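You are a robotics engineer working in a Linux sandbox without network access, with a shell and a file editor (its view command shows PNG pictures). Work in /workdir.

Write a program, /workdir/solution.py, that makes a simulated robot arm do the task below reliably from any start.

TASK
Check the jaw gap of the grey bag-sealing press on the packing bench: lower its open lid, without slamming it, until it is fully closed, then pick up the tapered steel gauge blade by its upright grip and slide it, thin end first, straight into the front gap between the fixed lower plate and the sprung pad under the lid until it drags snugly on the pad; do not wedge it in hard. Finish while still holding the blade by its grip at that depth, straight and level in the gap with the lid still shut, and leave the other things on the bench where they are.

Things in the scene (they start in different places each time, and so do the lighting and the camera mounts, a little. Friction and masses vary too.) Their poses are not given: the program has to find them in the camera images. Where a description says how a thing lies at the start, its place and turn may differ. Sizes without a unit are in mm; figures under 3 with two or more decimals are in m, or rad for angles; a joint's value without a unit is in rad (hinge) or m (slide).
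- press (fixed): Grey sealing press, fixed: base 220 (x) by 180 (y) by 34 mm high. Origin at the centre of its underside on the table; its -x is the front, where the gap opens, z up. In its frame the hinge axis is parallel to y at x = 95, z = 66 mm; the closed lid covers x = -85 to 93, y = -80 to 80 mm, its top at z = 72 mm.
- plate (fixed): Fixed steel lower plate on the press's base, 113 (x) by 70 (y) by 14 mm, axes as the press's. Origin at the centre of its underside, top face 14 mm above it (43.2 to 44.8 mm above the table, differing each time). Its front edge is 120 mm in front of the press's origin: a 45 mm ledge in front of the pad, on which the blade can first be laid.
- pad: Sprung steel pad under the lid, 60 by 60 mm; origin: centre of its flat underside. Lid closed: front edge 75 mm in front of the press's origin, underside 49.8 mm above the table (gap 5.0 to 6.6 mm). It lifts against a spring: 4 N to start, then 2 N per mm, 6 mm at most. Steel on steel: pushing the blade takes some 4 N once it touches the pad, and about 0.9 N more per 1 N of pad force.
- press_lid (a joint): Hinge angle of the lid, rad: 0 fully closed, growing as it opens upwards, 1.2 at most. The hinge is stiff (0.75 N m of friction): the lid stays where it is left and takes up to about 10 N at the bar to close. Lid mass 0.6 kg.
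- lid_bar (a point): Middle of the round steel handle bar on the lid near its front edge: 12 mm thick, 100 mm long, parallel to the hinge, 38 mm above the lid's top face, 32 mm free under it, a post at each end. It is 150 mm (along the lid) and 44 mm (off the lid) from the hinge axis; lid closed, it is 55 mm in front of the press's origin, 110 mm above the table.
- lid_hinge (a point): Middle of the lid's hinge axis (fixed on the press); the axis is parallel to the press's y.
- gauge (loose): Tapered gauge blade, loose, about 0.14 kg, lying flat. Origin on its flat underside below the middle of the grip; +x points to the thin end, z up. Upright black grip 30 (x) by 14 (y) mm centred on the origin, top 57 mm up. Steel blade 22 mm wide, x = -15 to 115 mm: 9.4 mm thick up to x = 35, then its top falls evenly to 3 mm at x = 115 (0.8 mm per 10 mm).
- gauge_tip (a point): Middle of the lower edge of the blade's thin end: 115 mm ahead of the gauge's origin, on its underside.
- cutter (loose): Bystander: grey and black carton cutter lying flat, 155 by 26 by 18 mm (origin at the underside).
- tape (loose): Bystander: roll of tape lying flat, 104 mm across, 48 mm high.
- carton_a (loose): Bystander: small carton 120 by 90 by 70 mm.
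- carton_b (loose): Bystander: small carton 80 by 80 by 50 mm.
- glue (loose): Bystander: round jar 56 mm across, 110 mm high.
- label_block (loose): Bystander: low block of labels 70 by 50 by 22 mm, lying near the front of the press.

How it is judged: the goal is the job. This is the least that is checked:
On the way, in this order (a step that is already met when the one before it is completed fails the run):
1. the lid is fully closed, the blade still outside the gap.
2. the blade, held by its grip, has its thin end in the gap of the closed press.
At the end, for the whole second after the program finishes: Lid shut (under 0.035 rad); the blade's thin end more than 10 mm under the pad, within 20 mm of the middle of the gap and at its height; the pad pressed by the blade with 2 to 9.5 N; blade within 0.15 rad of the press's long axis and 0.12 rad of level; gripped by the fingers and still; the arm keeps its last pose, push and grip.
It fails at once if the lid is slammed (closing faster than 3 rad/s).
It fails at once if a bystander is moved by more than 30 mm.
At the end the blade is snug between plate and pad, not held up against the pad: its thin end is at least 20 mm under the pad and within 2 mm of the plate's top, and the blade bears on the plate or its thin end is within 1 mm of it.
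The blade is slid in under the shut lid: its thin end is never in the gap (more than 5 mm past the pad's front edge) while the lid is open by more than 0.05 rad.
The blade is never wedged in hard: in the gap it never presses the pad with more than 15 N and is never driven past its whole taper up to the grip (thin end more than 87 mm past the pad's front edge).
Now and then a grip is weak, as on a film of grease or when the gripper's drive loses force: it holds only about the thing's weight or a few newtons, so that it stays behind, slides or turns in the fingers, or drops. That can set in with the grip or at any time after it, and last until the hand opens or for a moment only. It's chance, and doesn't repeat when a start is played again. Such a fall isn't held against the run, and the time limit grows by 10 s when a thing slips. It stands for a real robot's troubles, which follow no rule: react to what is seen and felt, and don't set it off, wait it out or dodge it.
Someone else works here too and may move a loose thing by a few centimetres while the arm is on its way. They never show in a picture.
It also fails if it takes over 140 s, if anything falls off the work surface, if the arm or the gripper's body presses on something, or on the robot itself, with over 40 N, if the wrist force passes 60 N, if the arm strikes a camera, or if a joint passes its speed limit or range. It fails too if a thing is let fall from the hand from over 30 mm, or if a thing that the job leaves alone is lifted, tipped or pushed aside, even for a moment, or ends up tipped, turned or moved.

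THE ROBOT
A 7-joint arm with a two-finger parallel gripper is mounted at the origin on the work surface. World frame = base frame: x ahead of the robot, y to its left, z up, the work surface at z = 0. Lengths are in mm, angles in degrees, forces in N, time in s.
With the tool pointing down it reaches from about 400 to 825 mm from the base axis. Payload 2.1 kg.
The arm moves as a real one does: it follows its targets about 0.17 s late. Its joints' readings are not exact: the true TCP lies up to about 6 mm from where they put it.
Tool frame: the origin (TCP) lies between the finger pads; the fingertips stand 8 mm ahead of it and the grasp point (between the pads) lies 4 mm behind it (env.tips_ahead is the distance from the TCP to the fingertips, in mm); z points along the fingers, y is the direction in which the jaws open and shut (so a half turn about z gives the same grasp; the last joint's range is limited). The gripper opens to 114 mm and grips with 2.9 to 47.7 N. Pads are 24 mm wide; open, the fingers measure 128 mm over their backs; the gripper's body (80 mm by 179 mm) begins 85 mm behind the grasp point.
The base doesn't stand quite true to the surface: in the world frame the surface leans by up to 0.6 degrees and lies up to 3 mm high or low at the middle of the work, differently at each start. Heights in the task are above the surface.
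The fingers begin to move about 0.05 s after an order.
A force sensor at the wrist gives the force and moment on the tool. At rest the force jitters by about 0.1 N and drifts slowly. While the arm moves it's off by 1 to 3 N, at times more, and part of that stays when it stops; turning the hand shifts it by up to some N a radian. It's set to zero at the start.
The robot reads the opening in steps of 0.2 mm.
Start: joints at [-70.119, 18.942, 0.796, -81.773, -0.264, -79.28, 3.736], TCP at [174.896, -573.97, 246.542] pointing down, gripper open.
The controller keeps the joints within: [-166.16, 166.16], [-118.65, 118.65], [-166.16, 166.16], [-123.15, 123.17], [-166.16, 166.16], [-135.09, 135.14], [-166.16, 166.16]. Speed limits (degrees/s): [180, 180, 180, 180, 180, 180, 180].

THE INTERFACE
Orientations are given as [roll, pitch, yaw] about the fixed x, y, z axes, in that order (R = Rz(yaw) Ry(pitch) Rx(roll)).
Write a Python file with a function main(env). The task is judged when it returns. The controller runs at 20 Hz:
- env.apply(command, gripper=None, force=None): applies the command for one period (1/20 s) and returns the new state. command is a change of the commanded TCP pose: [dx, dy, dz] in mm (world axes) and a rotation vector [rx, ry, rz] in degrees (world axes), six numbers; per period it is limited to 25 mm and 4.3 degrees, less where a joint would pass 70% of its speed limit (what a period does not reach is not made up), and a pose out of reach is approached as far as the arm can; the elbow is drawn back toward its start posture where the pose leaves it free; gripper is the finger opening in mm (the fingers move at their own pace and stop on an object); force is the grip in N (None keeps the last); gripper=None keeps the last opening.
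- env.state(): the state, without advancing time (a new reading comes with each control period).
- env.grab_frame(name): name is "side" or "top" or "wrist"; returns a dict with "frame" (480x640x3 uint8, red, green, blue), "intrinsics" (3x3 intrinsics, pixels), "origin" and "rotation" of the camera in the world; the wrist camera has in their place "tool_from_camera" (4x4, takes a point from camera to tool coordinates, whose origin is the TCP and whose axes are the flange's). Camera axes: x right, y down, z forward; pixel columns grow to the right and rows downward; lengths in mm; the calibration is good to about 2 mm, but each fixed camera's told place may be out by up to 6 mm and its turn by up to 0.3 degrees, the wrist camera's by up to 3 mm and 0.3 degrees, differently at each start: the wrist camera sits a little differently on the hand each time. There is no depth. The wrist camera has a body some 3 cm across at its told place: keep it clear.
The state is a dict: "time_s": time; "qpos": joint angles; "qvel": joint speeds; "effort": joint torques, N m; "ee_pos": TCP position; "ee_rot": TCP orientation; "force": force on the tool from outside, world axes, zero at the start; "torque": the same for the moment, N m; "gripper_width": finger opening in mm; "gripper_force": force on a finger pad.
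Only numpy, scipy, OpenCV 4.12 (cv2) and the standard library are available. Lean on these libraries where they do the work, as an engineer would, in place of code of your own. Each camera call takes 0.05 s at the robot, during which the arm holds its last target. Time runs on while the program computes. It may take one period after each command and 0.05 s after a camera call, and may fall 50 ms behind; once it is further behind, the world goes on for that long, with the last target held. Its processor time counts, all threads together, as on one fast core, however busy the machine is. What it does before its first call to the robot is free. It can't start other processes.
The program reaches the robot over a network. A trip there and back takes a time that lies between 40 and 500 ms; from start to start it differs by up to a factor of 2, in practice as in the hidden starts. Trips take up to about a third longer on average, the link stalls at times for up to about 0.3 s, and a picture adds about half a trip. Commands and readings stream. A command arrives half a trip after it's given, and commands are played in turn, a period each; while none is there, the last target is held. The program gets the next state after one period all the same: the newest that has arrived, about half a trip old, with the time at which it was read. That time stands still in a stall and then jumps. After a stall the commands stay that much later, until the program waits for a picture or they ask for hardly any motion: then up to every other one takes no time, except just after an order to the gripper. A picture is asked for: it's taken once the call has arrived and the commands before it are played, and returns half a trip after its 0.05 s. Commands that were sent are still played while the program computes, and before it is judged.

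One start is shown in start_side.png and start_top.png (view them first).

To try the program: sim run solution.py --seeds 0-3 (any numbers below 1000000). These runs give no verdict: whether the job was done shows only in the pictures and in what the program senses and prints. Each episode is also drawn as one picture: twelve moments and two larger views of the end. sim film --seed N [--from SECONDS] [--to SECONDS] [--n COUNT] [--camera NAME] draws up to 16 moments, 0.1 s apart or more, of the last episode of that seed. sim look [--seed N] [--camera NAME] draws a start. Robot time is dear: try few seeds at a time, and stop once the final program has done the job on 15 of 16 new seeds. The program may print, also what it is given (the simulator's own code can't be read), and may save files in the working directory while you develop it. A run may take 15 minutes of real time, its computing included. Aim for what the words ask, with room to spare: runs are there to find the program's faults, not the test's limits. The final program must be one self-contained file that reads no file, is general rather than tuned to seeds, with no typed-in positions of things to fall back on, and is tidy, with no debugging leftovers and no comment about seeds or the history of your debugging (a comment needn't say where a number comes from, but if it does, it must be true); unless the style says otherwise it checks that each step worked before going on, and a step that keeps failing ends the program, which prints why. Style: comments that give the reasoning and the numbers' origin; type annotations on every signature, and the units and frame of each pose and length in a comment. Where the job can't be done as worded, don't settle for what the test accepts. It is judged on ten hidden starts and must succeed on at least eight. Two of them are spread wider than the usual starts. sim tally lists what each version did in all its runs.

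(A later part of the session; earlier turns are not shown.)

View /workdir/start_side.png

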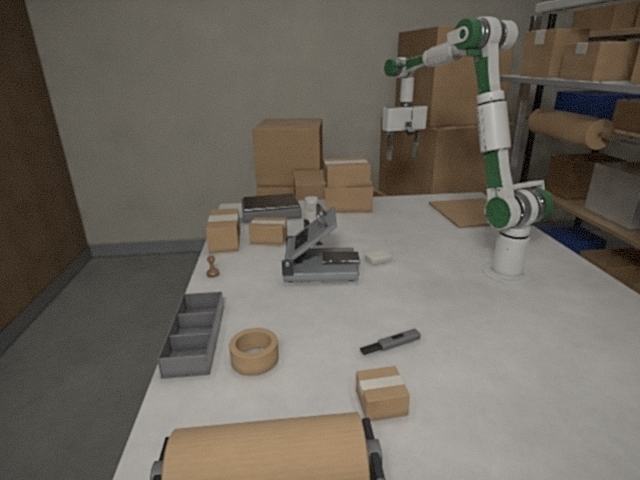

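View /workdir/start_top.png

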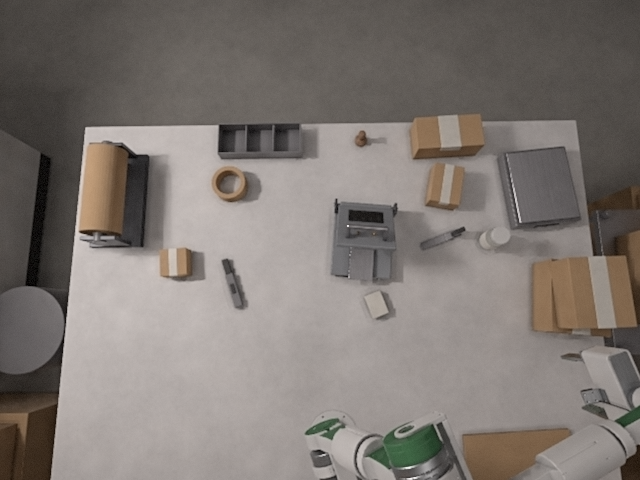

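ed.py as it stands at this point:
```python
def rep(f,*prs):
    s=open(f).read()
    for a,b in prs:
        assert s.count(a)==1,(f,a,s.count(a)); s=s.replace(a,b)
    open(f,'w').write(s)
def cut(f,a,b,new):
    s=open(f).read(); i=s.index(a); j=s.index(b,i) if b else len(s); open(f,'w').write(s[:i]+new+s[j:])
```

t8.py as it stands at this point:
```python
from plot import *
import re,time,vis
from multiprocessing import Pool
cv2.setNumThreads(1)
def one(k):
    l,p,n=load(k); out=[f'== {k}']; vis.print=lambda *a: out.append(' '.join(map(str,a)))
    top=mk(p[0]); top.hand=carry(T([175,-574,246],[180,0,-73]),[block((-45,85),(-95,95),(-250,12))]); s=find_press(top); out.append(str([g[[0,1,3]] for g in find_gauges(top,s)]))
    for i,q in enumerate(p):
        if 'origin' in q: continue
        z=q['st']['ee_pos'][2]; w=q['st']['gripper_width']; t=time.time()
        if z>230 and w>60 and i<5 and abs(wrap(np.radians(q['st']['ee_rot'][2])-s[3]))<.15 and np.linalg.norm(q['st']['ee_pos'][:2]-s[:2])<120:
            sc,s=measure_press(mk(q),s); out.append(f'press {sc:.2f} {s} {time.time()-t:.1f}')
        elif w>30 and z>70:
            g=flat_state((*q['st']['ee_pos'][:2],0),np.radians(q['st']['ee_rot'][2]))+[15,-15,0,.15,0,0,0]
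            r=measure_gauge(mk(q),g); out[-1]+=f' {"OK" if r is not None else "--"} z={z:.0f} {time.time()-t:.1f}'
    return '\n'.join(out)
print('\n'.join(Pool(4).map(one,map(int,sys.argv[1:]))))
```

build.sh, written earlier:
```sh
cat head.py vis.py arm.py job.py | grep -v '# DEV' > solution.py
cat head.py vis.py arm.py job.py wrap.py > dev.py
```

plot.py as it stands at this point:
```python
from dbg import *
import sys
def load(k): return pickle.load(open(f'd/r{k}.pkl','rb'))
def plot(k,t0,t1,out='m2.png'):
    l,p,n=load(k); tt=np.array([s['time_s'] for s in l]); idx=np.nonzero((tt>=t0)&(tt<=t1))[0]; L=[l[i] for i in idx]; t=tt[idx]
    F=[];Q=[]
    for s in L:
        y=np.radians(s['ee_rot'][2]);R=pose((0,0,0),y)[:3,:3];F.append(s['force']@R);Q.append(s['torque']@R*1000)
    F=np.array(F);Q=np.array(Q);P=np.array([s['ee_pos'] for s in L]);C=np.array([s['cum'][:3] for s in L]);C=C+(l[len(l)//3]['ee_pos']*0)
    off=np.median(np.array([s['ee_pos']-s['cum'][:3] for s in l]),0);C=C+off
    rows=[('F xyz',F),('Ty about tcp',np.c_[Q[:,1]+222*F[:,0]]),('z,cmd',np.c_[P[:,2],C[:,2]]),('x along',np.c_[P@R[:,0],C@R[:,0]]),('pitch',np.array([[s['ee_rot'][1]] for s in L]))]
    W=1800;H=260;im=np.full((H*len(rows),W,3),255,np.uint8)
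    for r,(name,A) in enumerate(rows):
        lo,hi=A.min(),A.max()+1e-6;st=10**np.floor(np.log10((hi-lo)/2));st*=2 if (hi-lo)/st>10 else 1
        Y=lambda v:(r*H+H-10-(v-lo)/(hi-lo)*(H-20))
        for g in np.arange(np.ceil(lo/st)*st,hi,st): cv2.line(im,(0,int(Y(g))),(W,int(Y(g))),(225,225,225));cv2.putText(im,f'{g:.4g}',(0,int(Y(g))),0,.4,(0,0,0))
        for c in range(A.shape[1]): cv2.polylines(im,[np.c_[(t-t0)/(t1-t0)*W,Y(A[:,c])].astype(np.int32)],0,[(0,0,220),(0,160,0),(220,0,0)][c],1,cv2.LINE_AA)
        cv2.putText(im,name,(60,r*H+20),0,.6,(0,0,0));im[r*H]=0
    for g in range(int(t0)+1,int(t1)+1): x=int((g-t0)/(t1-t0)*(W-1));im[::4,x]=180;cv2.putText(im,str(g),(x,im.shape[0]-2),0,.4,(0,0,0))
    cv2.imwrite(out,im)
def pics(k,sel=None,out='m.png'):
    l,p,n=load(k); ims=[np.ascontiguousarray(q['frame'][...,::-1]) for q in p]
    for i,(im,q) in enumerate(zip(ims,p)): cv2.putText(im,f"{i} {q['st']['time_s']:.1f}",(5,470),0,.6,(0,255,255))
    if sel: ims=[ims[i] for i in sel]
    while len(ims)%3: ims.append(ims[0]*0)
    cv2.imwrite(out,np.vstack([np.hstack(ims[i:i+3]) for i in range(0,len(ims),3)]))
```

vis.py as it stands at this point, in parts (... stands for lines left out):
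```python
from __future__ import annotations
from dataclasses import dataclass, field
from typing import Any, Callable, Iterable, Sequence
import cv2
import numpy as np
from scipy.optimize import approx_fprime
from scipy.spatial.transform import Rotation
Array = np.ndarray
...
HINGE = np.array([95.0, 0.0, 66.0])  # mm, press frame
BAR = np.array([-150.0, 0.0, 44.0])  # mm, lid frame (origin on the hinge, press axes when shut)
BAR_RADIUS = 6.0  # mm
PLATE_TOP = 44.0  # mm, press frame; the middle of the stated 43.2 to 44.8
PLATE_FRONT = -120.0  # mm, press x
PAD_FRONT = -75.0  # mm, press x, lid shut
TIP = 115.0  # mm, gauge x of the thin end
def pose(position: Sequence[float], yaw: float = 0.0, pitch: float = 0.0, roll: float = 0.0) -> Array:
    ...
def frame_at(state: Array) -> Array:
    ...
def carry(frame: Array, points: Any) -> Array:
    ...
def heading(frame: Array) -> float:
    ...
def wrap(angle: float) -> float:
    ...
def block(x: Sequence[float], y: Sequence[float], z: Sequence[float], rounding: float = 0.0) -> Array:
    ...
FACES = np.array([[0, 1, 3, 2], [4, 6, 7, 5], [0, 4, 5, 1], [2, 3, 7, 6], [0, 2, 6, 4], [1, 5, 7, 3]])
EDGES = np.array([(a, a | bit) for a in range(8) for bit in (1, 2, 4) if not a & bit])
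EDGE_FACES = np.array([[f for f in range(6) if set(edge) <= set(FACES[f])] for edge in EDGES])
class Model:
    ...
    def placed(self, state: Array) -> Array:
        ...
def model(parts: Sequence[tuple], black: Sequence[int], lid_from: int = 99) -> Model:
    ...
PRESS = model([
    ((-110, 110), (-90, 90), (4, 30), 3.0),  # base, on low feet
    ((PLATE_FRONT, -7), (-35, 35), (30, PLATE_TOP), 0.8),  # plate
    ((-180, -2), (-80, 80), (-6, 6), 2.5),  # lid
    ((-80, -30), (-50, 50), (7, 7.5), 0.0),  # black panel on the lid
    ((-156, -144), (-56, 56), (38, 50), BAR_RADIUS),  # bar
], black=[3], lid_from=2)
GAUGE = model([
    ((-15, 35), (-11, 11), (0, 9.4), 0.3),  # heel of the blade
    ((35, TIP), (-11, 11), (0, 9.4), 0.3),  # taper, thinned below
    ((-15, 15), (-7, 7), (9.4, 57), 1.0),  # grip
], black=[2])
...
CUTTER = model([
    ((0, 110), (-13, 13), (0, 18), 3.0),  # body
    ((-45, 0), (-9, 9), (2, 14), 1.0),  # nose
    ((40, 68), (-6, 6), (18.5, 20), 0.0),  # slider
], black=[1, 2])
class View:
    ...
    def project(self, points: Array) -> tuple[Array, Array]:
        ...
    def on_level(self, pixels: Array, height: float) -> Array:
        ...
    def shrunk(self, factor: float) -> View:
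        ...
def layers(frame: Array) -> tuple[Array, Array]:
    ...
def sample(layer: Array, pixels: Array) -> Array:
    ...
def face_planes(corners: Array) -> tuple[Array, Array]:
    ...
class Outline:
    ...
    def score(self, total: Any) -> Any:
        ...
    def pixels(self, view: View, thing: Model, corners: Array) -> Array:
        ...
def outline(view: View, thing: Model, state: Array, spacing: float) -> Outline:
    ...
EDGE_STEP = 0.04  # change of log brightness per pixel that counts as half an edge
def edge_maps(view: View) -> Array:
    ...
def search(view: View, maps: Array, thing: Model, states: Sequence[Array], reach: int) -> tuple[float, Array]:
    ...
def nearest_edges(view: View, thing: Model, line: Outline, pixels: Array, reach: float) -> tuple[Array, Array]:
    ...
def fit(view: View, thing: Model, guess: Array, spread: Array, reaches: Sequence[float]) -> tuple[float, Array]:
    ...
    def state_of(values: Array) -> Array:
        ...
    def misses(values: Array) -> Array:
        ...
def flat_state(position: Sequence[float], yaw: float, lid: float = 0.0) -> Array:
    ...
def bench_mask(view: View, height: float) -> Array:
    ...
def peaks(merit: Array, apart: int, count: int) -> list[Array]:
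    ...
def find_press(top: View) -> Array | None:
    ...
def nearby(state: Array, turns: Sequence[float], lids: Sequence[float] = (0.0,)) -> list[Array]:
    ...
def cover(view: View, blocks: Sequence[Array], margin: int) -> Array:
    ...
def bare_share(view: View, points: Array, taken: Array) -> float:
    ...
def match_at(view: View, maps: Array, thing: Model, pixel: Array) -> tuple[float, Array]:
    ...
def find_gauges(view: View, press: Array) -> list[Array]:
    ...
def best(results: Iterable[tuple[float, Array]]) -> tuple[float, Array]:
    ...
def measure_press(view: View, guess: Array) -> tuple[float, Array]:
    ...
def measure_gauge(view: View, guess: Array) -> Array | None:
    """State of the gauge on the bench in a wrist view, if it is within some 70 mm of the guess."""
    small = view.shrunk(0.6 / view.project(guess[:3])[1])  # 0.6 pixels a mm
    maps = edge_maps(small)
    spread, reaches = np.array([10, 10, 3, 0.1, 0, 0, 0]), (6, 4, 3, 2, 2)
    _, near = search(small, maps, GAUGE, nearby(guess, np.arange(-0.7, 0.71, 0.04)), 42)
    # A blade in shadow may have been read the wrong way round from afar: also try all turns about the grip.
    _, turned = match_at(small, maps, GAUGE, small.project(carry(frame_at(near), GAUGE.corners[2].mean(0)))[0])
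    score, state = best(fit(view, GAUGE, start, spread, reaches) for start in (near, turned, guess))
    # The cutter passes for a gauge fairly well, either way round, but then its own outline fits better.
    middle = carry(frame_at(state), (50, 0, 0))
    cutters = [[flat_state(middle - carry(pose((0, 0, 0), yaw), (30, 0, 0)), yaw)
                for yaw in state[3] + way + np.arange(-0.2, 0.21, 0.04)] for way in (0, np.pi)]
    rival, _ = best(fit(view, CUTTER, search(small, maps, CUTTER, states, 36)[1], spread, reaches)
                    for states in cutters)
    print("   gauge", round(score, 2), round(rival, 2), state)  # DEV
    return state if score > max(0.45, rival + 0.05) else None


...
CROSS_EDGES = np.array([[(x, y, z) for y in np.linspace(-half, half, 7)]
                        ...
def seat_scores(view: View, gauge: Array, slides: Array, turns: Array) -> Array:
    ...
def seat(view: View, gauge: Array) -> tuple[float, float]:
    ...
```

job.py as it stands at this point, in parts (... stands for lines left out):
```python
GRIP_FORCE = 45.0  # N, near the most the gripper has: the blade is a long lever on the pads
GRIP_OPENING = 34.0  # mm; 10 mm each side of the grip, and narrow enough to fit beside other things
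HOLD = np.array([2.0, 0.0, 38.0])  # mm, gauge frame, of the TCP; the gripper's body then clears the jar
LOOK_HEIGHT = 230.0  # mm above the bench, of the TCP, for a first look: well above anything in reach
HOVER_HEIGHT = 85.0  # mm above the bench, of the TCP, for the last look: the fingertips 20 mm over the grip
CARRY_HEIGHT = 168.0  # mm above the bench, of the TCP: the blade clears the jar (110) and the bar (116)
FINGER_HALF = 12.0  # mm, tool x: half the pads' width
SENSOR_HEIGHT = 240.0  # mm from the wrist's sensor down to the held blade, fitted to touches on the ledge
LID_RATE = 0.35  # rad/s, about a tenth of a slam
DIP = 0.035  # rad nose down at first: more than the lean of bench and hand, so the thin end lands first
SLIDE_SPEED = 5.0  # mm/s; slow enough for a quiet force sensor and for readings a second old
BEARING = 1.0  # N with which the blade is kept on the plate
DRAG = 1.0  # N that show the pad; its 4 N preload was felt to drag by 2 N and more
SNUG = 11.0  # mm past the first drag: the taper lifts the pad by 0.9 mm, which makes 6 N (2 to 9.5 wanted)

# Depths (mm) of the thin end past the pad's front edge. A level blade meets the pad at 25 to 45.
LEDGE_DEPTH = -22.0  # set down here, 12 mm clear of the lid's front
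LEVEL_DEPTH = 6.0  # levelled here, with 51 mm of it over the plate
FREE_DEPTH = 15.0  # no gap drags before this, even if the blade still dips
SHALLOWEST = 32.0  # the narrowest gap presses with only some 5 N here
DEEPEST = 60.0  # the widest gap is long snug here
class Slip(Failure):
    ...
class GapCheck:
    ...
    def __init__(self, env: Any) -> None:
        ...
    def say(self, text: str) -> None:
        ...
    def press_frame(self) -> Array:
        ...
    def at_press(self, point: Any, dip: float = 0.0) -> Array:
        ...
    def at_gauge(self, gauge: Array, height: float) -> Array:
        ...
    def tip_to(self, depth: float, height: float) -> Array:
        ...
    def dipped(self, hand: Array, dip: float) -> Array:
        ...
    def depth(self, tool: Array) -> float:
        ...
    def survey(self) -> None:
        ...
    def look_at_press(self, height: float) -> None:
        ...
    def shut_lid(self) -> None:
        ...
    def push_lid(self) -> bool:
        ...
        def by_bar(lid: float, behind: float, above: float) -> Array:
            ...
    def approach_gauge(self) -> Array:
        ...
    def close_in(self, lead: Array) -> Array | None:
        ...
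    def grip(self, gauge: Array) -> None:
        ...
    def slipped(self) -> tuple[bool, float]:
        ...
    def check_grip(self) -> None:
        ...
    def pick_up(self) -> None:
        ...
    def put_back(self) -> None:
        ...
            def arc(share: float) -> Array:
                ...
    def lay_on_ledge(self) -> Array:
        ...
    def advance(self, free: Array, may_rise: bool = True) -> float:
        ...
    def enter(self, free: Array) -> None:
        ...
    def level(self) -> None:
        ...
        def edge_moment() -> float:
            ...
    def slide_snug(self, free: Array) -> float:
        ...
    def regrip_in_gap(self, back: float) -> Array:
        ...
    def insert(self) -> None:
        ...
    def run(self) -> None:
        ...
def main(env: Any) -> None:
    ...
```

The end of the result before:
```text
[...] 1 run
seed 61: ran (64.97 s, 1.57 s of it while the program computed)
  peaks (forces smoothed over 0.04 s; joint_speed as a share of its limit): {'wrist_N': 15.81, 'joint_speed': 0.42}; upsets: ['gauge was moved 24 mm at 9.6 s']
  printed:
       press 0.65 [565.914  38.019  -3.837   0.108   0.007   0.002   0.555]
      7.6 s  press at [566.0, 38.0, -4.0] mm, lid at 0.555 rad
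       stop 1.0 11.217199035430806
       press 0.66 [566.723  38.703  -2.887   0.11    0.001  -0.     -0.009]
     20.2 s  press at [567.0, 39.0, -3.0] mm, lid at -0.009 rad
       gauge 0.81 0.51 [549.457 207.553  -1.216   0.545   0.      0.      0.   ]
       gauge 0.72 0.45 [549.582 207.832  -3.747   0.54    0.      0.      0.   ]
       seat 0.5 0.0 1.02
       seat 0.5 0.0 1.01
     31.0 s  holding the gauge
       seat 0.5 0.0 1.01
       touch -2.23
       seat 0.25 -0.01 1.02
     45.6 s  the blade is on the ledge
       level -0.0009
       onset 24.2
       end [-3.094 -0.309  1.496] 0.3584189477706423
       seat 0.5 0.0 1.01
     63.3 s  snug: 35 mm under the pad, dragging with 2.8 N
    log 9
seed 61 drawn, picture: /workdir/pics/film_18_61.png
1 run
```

```bash
cd /workdir; sed -i "s/('Ty about tcp',np.c_\[Q\[:,1\]+222\*F\[:,0\]\])/('M tip',np.c_[Q[:,1]+240*F[:,0]+109*F[:,2]])/" plot.py; python3 -c "
from plot import *
plot(7,56,79);plot(9,43,64,'m1.png')
l,p,n=load(4)
i=[i for i,q in enumerate(p) if 'origin' not in q and abs(q['st']['ee_pos'][1]-300)<40 and q['st']['ee_pos'][0]<500][0]
cv2.imwrite('m.png',draw(mk(p[i]),[(GAUGE,np.array([456.64,311.724,0,2.531,0,0,0]))],1))"
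```

View /workdir/m2.png

View /workdir/m1.png

View /workdir/m.png

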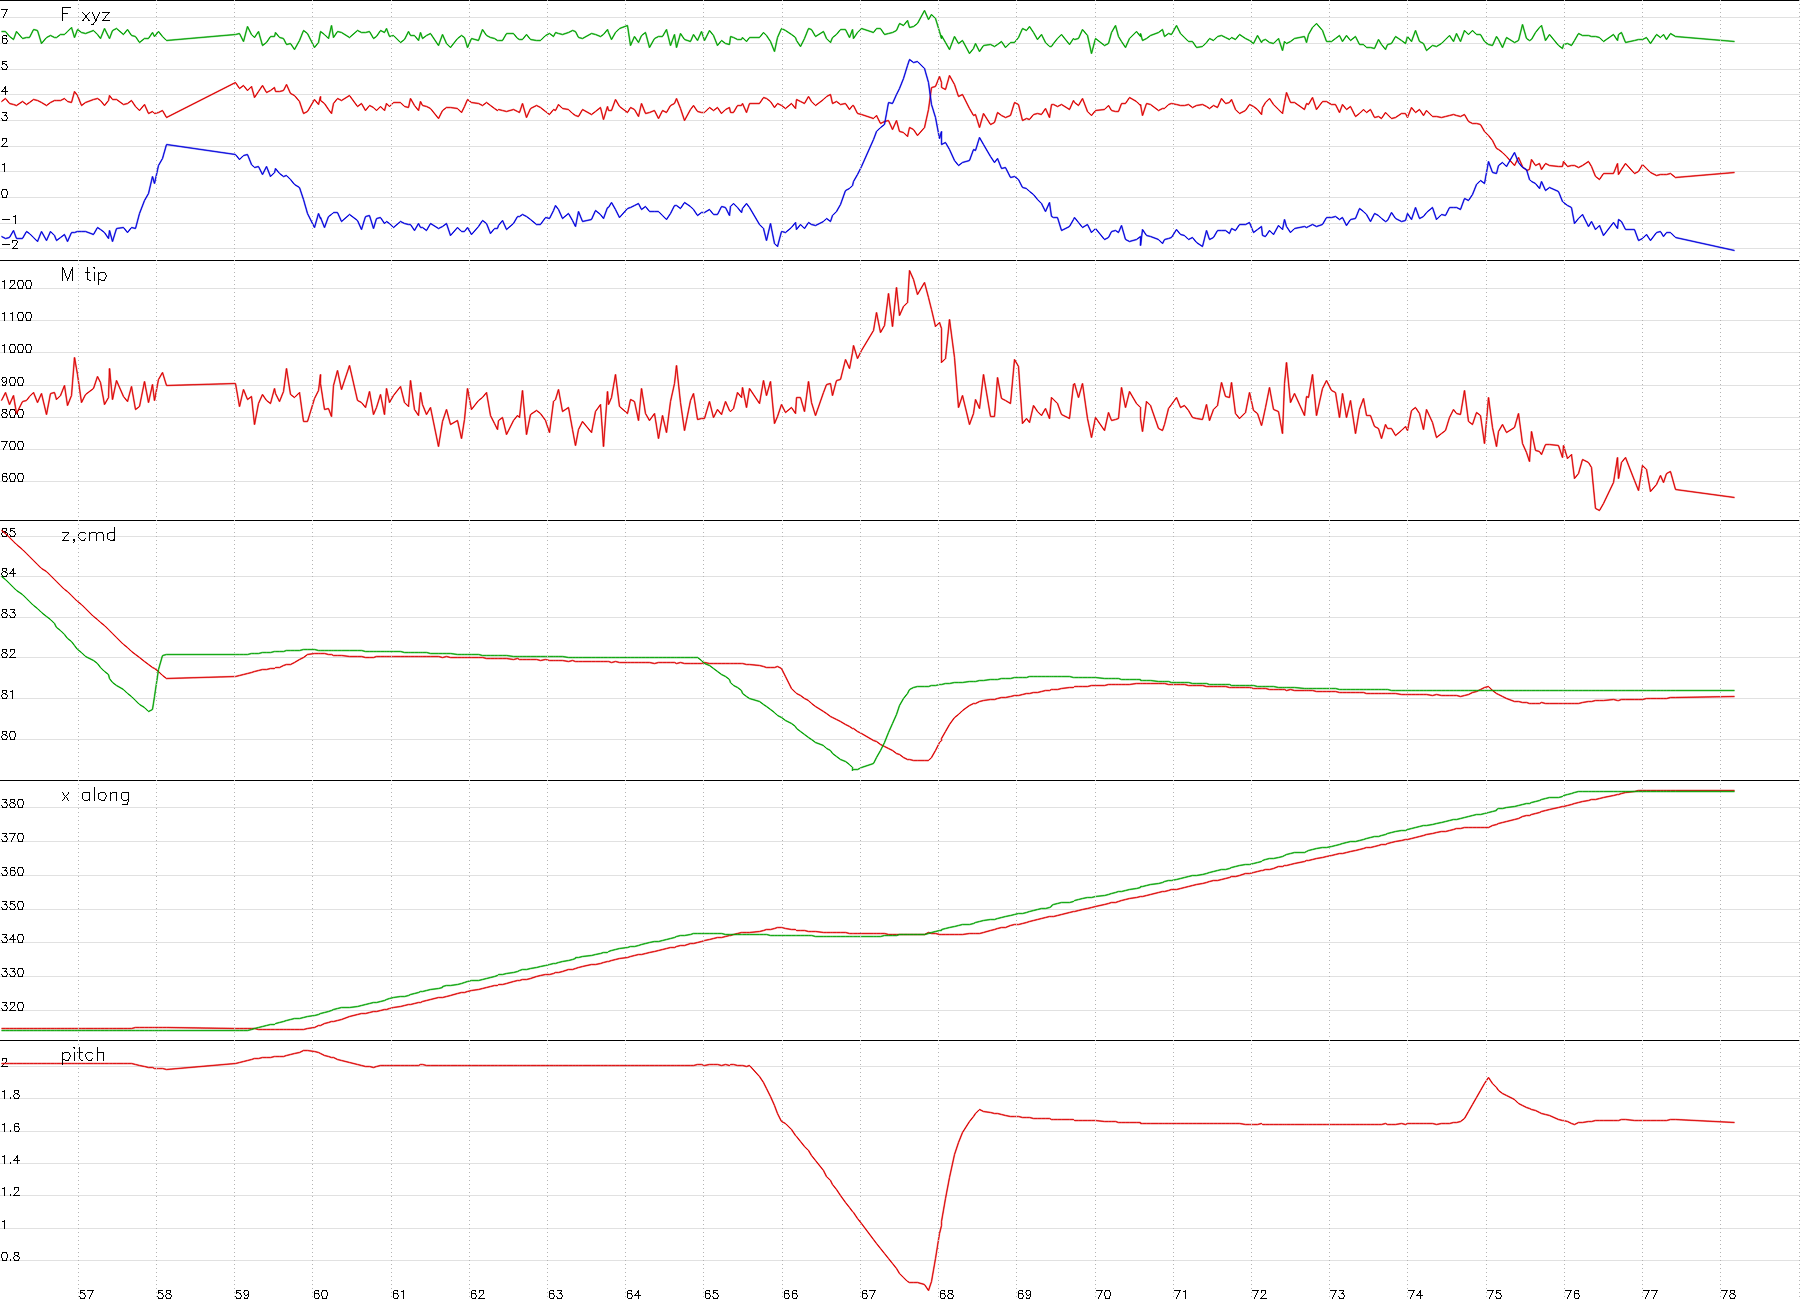

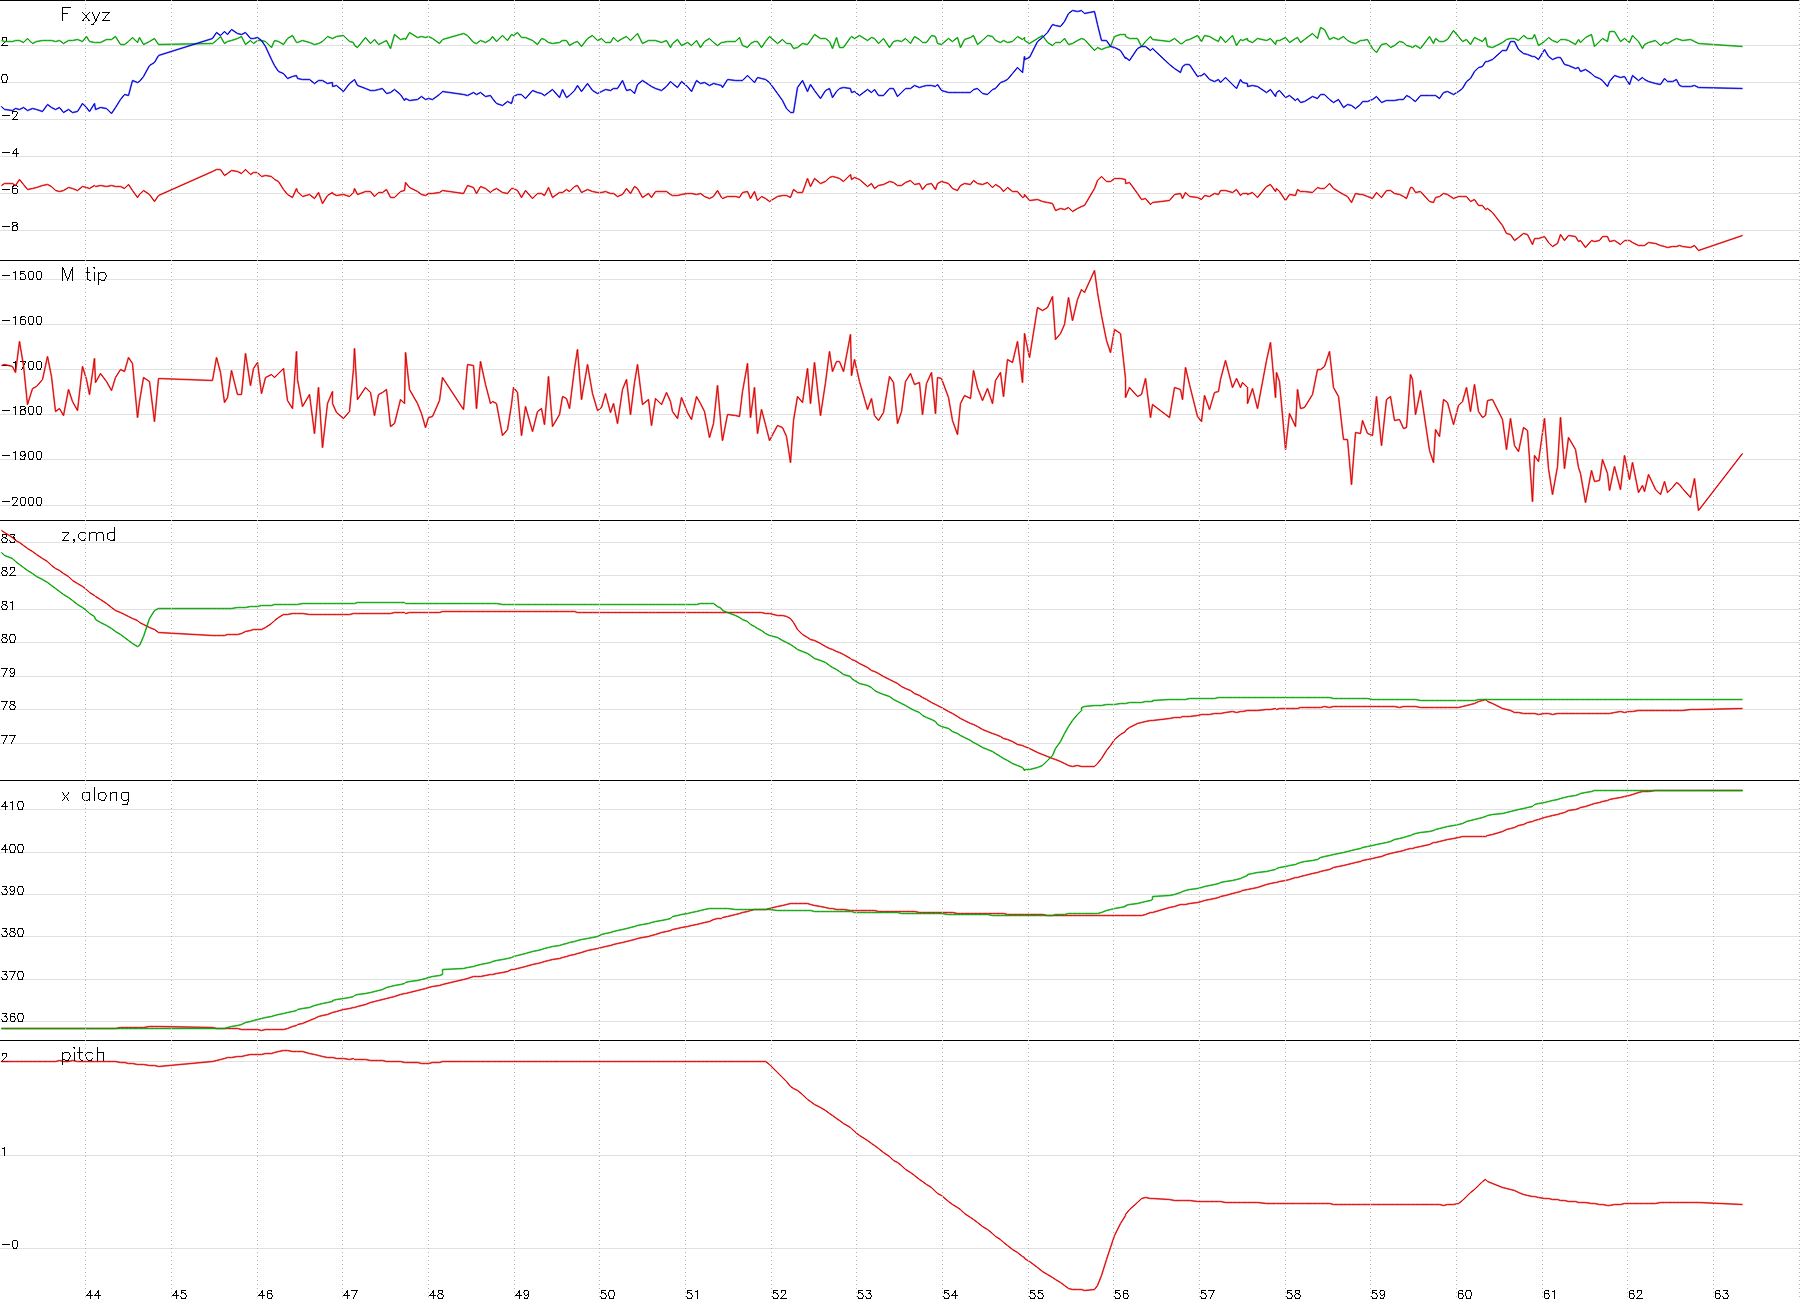

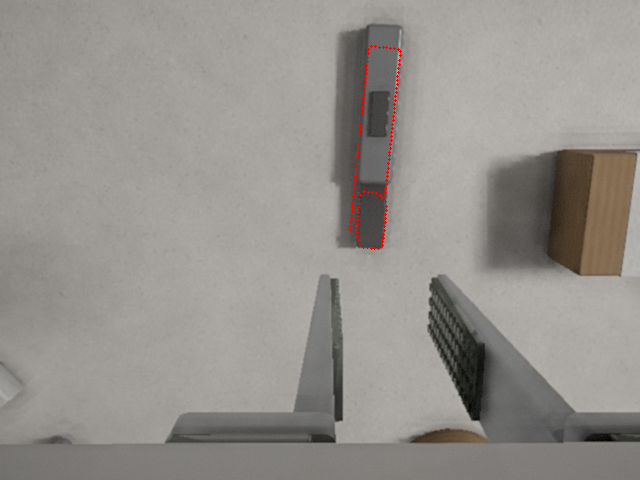

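```bash
cd /workdir; python3 - <<'E'
from ed import *
rep('vis.py',('''    _, turned = match_at(small, maps, GAUGE, small.project(carry(frame_at(near), GAUGE.corners[2].mean(0)))[0])
''','''    spot = small.project(carry(frame_at(near), GAUGE.corners[2].mean(0)))[0]
    _, turned = match_at(small, maps, GAUGE, spot)
'''),("rival + 0.05","rival + 0.1"))
cut('vis.py','    middle = carry(frame_at(state), (50, 0, 0))','    print("   gauge"','''    middle = carry(frame_at(state), (50, 0, 0))
    cutters = [flat_state(middle - carry(pose((0, 0, 0), yaw), (along, 0, 0)), yaw)
               for yaw in (state[3], state[3] + np.pi) for along in (15, 22, 30, 38, 45)]
    cutters += [search(small, maps, CUTTER, cutters[2::5], 36)[1], match_at(small, maps, CUTTER, spot)[1]]
    rival, _ = best(fit(view, CUTTER, start, spread, reaches) for start in cutters)
''')
rep('job.py',("DIP = 0.035","DIP = 0.04"))
E
OMP_NUM_THREADS=1 python3 t8.py 0 1 2 3 4 6 7 8 9 | grep gauge | cut -c1-40,80-
cat > fault.py <<'E'

# development only: stand-in for a weak grip. After the note TRIG (+DELAY s) the fingers get the least force
# (or open a hair, for DROP), until the hand is opened or LAST s have gone; the force reading is masked.
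_S={'t0':None,'done':False,'on':False}
def HOOK(e,g,f):
    n=len(e.log)
    if _S['t0'] is None and any(TRIG in t for _,t in e.notes): _S['t0']=n+int(DELAY*20)
    if _S['t0'] is None or _S['done'] or n<_S['t0']: return g,f
    if g is not None and g>20: _S['done']=True; _S['on']=False; return g,45.
    if n>_S['t0']+LAST*20: _S['done']=True; _S['on']=False; return 0.,45.
    _S['on']=True
    return (15. if DROP else 0.),2.9
_ap=_Env.apply
def _ap2(s,c,gripper=None,force=None):
    st=_ap(s,c,gripper,force)
    return dict(st,gripper_force=45.) if _S['on'] and st['gripper_width']<16 else st
_Env.apply=_ap2
E
sh build.sh
mk(){ cat dev.py fault.py > $1; echo "TRIG,DELAY,LAST,DROP=$2" >> $1; }
mk f1.py "'holding the gauge',0.8,99,False"; mk f2.py "'level',1,99,False"; mk f3.py "'holding the gauge',1.6,0.5,True"
sim run f1.py --seeds 1; sim run f2.py --seeds 3; sim run f3.py --seeds 4
```

```text
   gauge 0.66 0.45 [ 437.37  -120.822      ] OK z=200 0.9
   gauge 0.62 0.54 [ 438.297 -124.838      ] -- z=84 1.0
   gauge 0.66 0.42 [ 433.257 -434.888      ] OK z=200 0.9
   gauge 0.62 0.43 [ 433.57  -434.82       ] OK z=83 0.9
   gauge 0.61 0.46 [ 463.385 -199.548      ] OK z=200 0.9
   gauge 0.68 0.42 [ 464.708 -198.108      ] OK z=85 0.7
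   gauge 0.45 0.81 [500.037 322.638   0. z=200 0.9
   gauge 0.78 0.55 [ 500.613 -269.724      ] OK z=200 0.9
   gauge 0.61 0.81 [430.897 274.658   1. z=200 0.9
   gauge 0.71 0.46 [ 501.026 -269.408      ] OK z=200 0.8
   gauge 0.65 0.45 [ 502.906 -270.157      ] OK z=83 1.0
   gauge 0.7 0.48 [ 579.9   -268.204   -  ] OK z=200 0.8
   gauge 0.71 0.5 [ 579.87  -268.2     -  ] OK z=84 0.9
   gauge 0.19 0.2 [766.744 324.037  -0.0z=200 0.7
   gauge 0.58 0.55 [456.64  311.724  -0. z=200 1.0
   gauge 0.73 0.47 [ 579.727 -268.233      ] OK z=200 0.9
   gauge 0.71 0.49 [ 579.897 -268.271      ] OK z=85 0.9
   gauge 0.21 0.26 [749.902 316.787   0. z=200 0.8
   gauge 0.31 0.35 [515.378 -58.865   0. z=200 0.7
   gauge 0.73 0.47 [ 579.691 -268.31       ] OK z=200 0.8
   gauge 0.7 0.48 [ 579.983 -268.188   -  ] OK z=85 0.7
   gauge 0.31 0.33 [518.981 -46.563  -0. z=200 0.6
   gauge 0.22 0.23 [748.016 317.476  -0. z=200 0.5
   gauge 0.26 0.35 [ 597.675 -637.433      ] -- z=200 0.8
   gauge 0.7 0.49 [ 543.113 -261.888      ] OK z=200 0.8
   gauge 0.64 0.36 [ 544.76  -262.345      ] OK z=85 0.8
   gauge 0.46 0.85 [493.319 317.806   0. z=230 1.0
   gauge 0.74 0.55 [ 500.91  -269.095      ] OK z=230 0.8
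   gauge 0.7 0.45 [ 501.425 -269.683   -  ] OK z=84 0.6
   gauge 0.7 0.42 [ 572.919 -292.841   -  ] OK z=230 0.7
   gauge 0.59 0.35 [ 579.925 -268.082      ] OK z=85 0.6
   gauge 0.71 0.47 [ 579.895 -268.235      ] OK z=84 0.7
   gauge 0.81 0.57 [549.459 207.548  -1. z=230 0.6
   gauge 0.72 0.48 [549.569 207.845  -3. z=83 0.8
seed 1: ran (106.57 s, 2.13 s of it while the program computed)
  peaks (forces smoothed over 0.04 s; joint_speed as a share of its limit): {'wrist_N': 16.76, 'joint_speed': 0.4}
  printed:
       press 0.71 [564.979 150.093  -1.175   0.256   0.009  -0.002   0.702]
      8.2 s  press at [565.0, 150.0, -1.0] mm, lid at 0.702 rad
       stop 1.3 11.176462765392166
       press 0.61 [564.451 150.946  -1.095   0.255  -0.001   0.     -0.003]
     21.2 s  press at [564.0, 151.0, -1.0] mm, lid at -0.003 rad
       gauge 0.7 0.53 [373.398 374.899  -0.897   0.076   0.      0.      0.   ]
       gauge 0.73 0.39 [374.009 374.19   -1.127   0.08    0.      0.      0.   ]
       seat 0.0 0.0 0.99
       seat 0.0 0.0 0.99
     32.6 s  holding the gauge
       seat 0.5 0.05 0.84
     50.3 s  the blade was not felt to touch the ledge; starting again with the gauge
       gauge 0.71 0.48 [372.633 376.725  -2.167   0.079   0.      0.      0.   ]
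       gauge 0.74 0.39 [373.733 376.719  -2.244   0.081   0.      0.      0.   ]
       seat -0.75 0.02 0.98
       seat -0.5 0.0 0.98
     71.1 s  holding the gauge
       seat -0.75 0.02 0.99
       touch -1.24
       seat -0.75 0.01 1.0
     85.5 s  the blade is on the ledge
       level -0.0016
       onset 30.7
       end [-2.27  -0.601  0.027] 0.14921257373600233
       seat -0.75 0.02 0.97
    104.9 s  snug: 42 mm under the pad, dragging with 2.2 N
    log 10
seed 1 drawn, picture: /workdir/pics/film_19_1.png
1 run
seed 3: ran (95.65 s, 2.87 s of it while the program computed)
  peaks (forces smoothed over 0.04 s; joint_speed as a share of its limit): {'wrist_N': 17.88, 'joint_speed': 0.51}; upsets: ['gauge was moved 25 mm at 23.5 s']
  printed:
       press 0.76 [590.327 -55.644  -2.059   0.034   0.004   0.005   0.744]
      7.7 s  press at [590.0, -56.0, -2.0] mm, lid at 0.744 rad
       stop -0.3 11.40497208970213
       press 0.7 [591.032 -55.66   -1.039   0.034  -0.001  -0.002  -0.001]
     21.8 s  press at [591.0, -56.0, -1.0] mm, lid at -0.001 rad
       gauge 0.62 0.56 [ 575.44  -336.509   -0.433    1.594    0.       0.       0.   ]
       gauge 0.34 0.28 [395.07   28.02   -0.403   0.387   0.      0.      0.   ]
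       gauge 0.6 0.69 [473.536 268.316   0.068   2.878   0.      0.      0.   ]
     34.5 s  looking for the gauge from above again
       gauge 0.66 0.53 [ 575.04  -337.165   -0.296    1.579    0.       0.       0.   ]
       gauge 0.71 0.38 [ 575.581 -327.624   -2.081    1.58     0.       0.       0.   ]
       gauge 0.62 0.41 [ 576.126 -327.663   -2.02     1.584    0.       0.       0.   ]
       seat -0.25 0.0 1.02
       seat -0.25 0.0 1.02
     56.9 s  holding the gauge
       seat -0.25 0.0 1.06
       touch -2.49
       seat -0.25 0.0 1.06
     72.6 s  the blade is on the ledge
       level -0.006
       onset 36.8
       end [-3.641 -0.27   5.655] 0.289265353093626
       seat -0.5 0.0 1.02
     93.9 s  snug: 48 mm under the pad, dragging with 3.4 N
    log 11
seed 3 drawn, picture: /workdir/pics/film_20_3.png
1 run
seed 4: ran (83.88 s, 1.93 s of it while the program computed)
  peaks (forces smoothed over 0.04 s; joint_speed as a share of its limit): {'wrist_N': 14.95, 'joint_speed': 0.6}
  printed:
       press 0.62 [635.821 -38.549  -3.037  -0.264   0.005  -0.      0.805]
      7.7 s  press at [636.0, -39.0, -3.0] mm, lid at 0.805 rad
       stop 6.1 11.252699249949378
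       press 0.71 [635.141 -38.264   0.703  -0.263   0.011  -0.002  -0.008]
     19.3 s  press at [635.0, -38.0, 1.0] mm, lid at -0.008 rad
       gauge 0.65 0.54 [496.143 271.962  -0.319   4.368   0.      0.      0.   ]
       gauge 0.65 0.35 [497.072 273.263   3.068   4.372   0.      0.      0.   ]
       seat 0.0 0.01 0.92
       seat 0.0 0.01 0.92
     30.8 s  holding the gauge
       seat -13.0 0.45 0.57
     35.5 s  the gauge slipped in the fingers; starting again with the gauge
       gauge 0.77 0.48 [525.188 185.281   0.425   4.642   0.      0.      0.   ]
       gauge 0.81 0.4 [525.804 185.87   -0.147   4.64    0.      0.      0.   ]
       seat 0.25 0.01 0.98
       seat 0.0 0.01 0.98
     49.6 s  holding the gauge
       seat 0.0 0.0 1.03
       touch -1.26
       seat 0.25 0.0 1.03
     63.2 s  the blade is on the ledge
       level 0.0047
       onset 30.4
       end [-2.656  0.711  0.478] 0.4145302615189811
       seat 0.0 0.0 1.03
     82.3 s  snug: 42 mm under the pad, dragging with 2.3 N
    log 12
seed 4 drawn, picture: /workdir/pics/film_21_4.png
1 run
```

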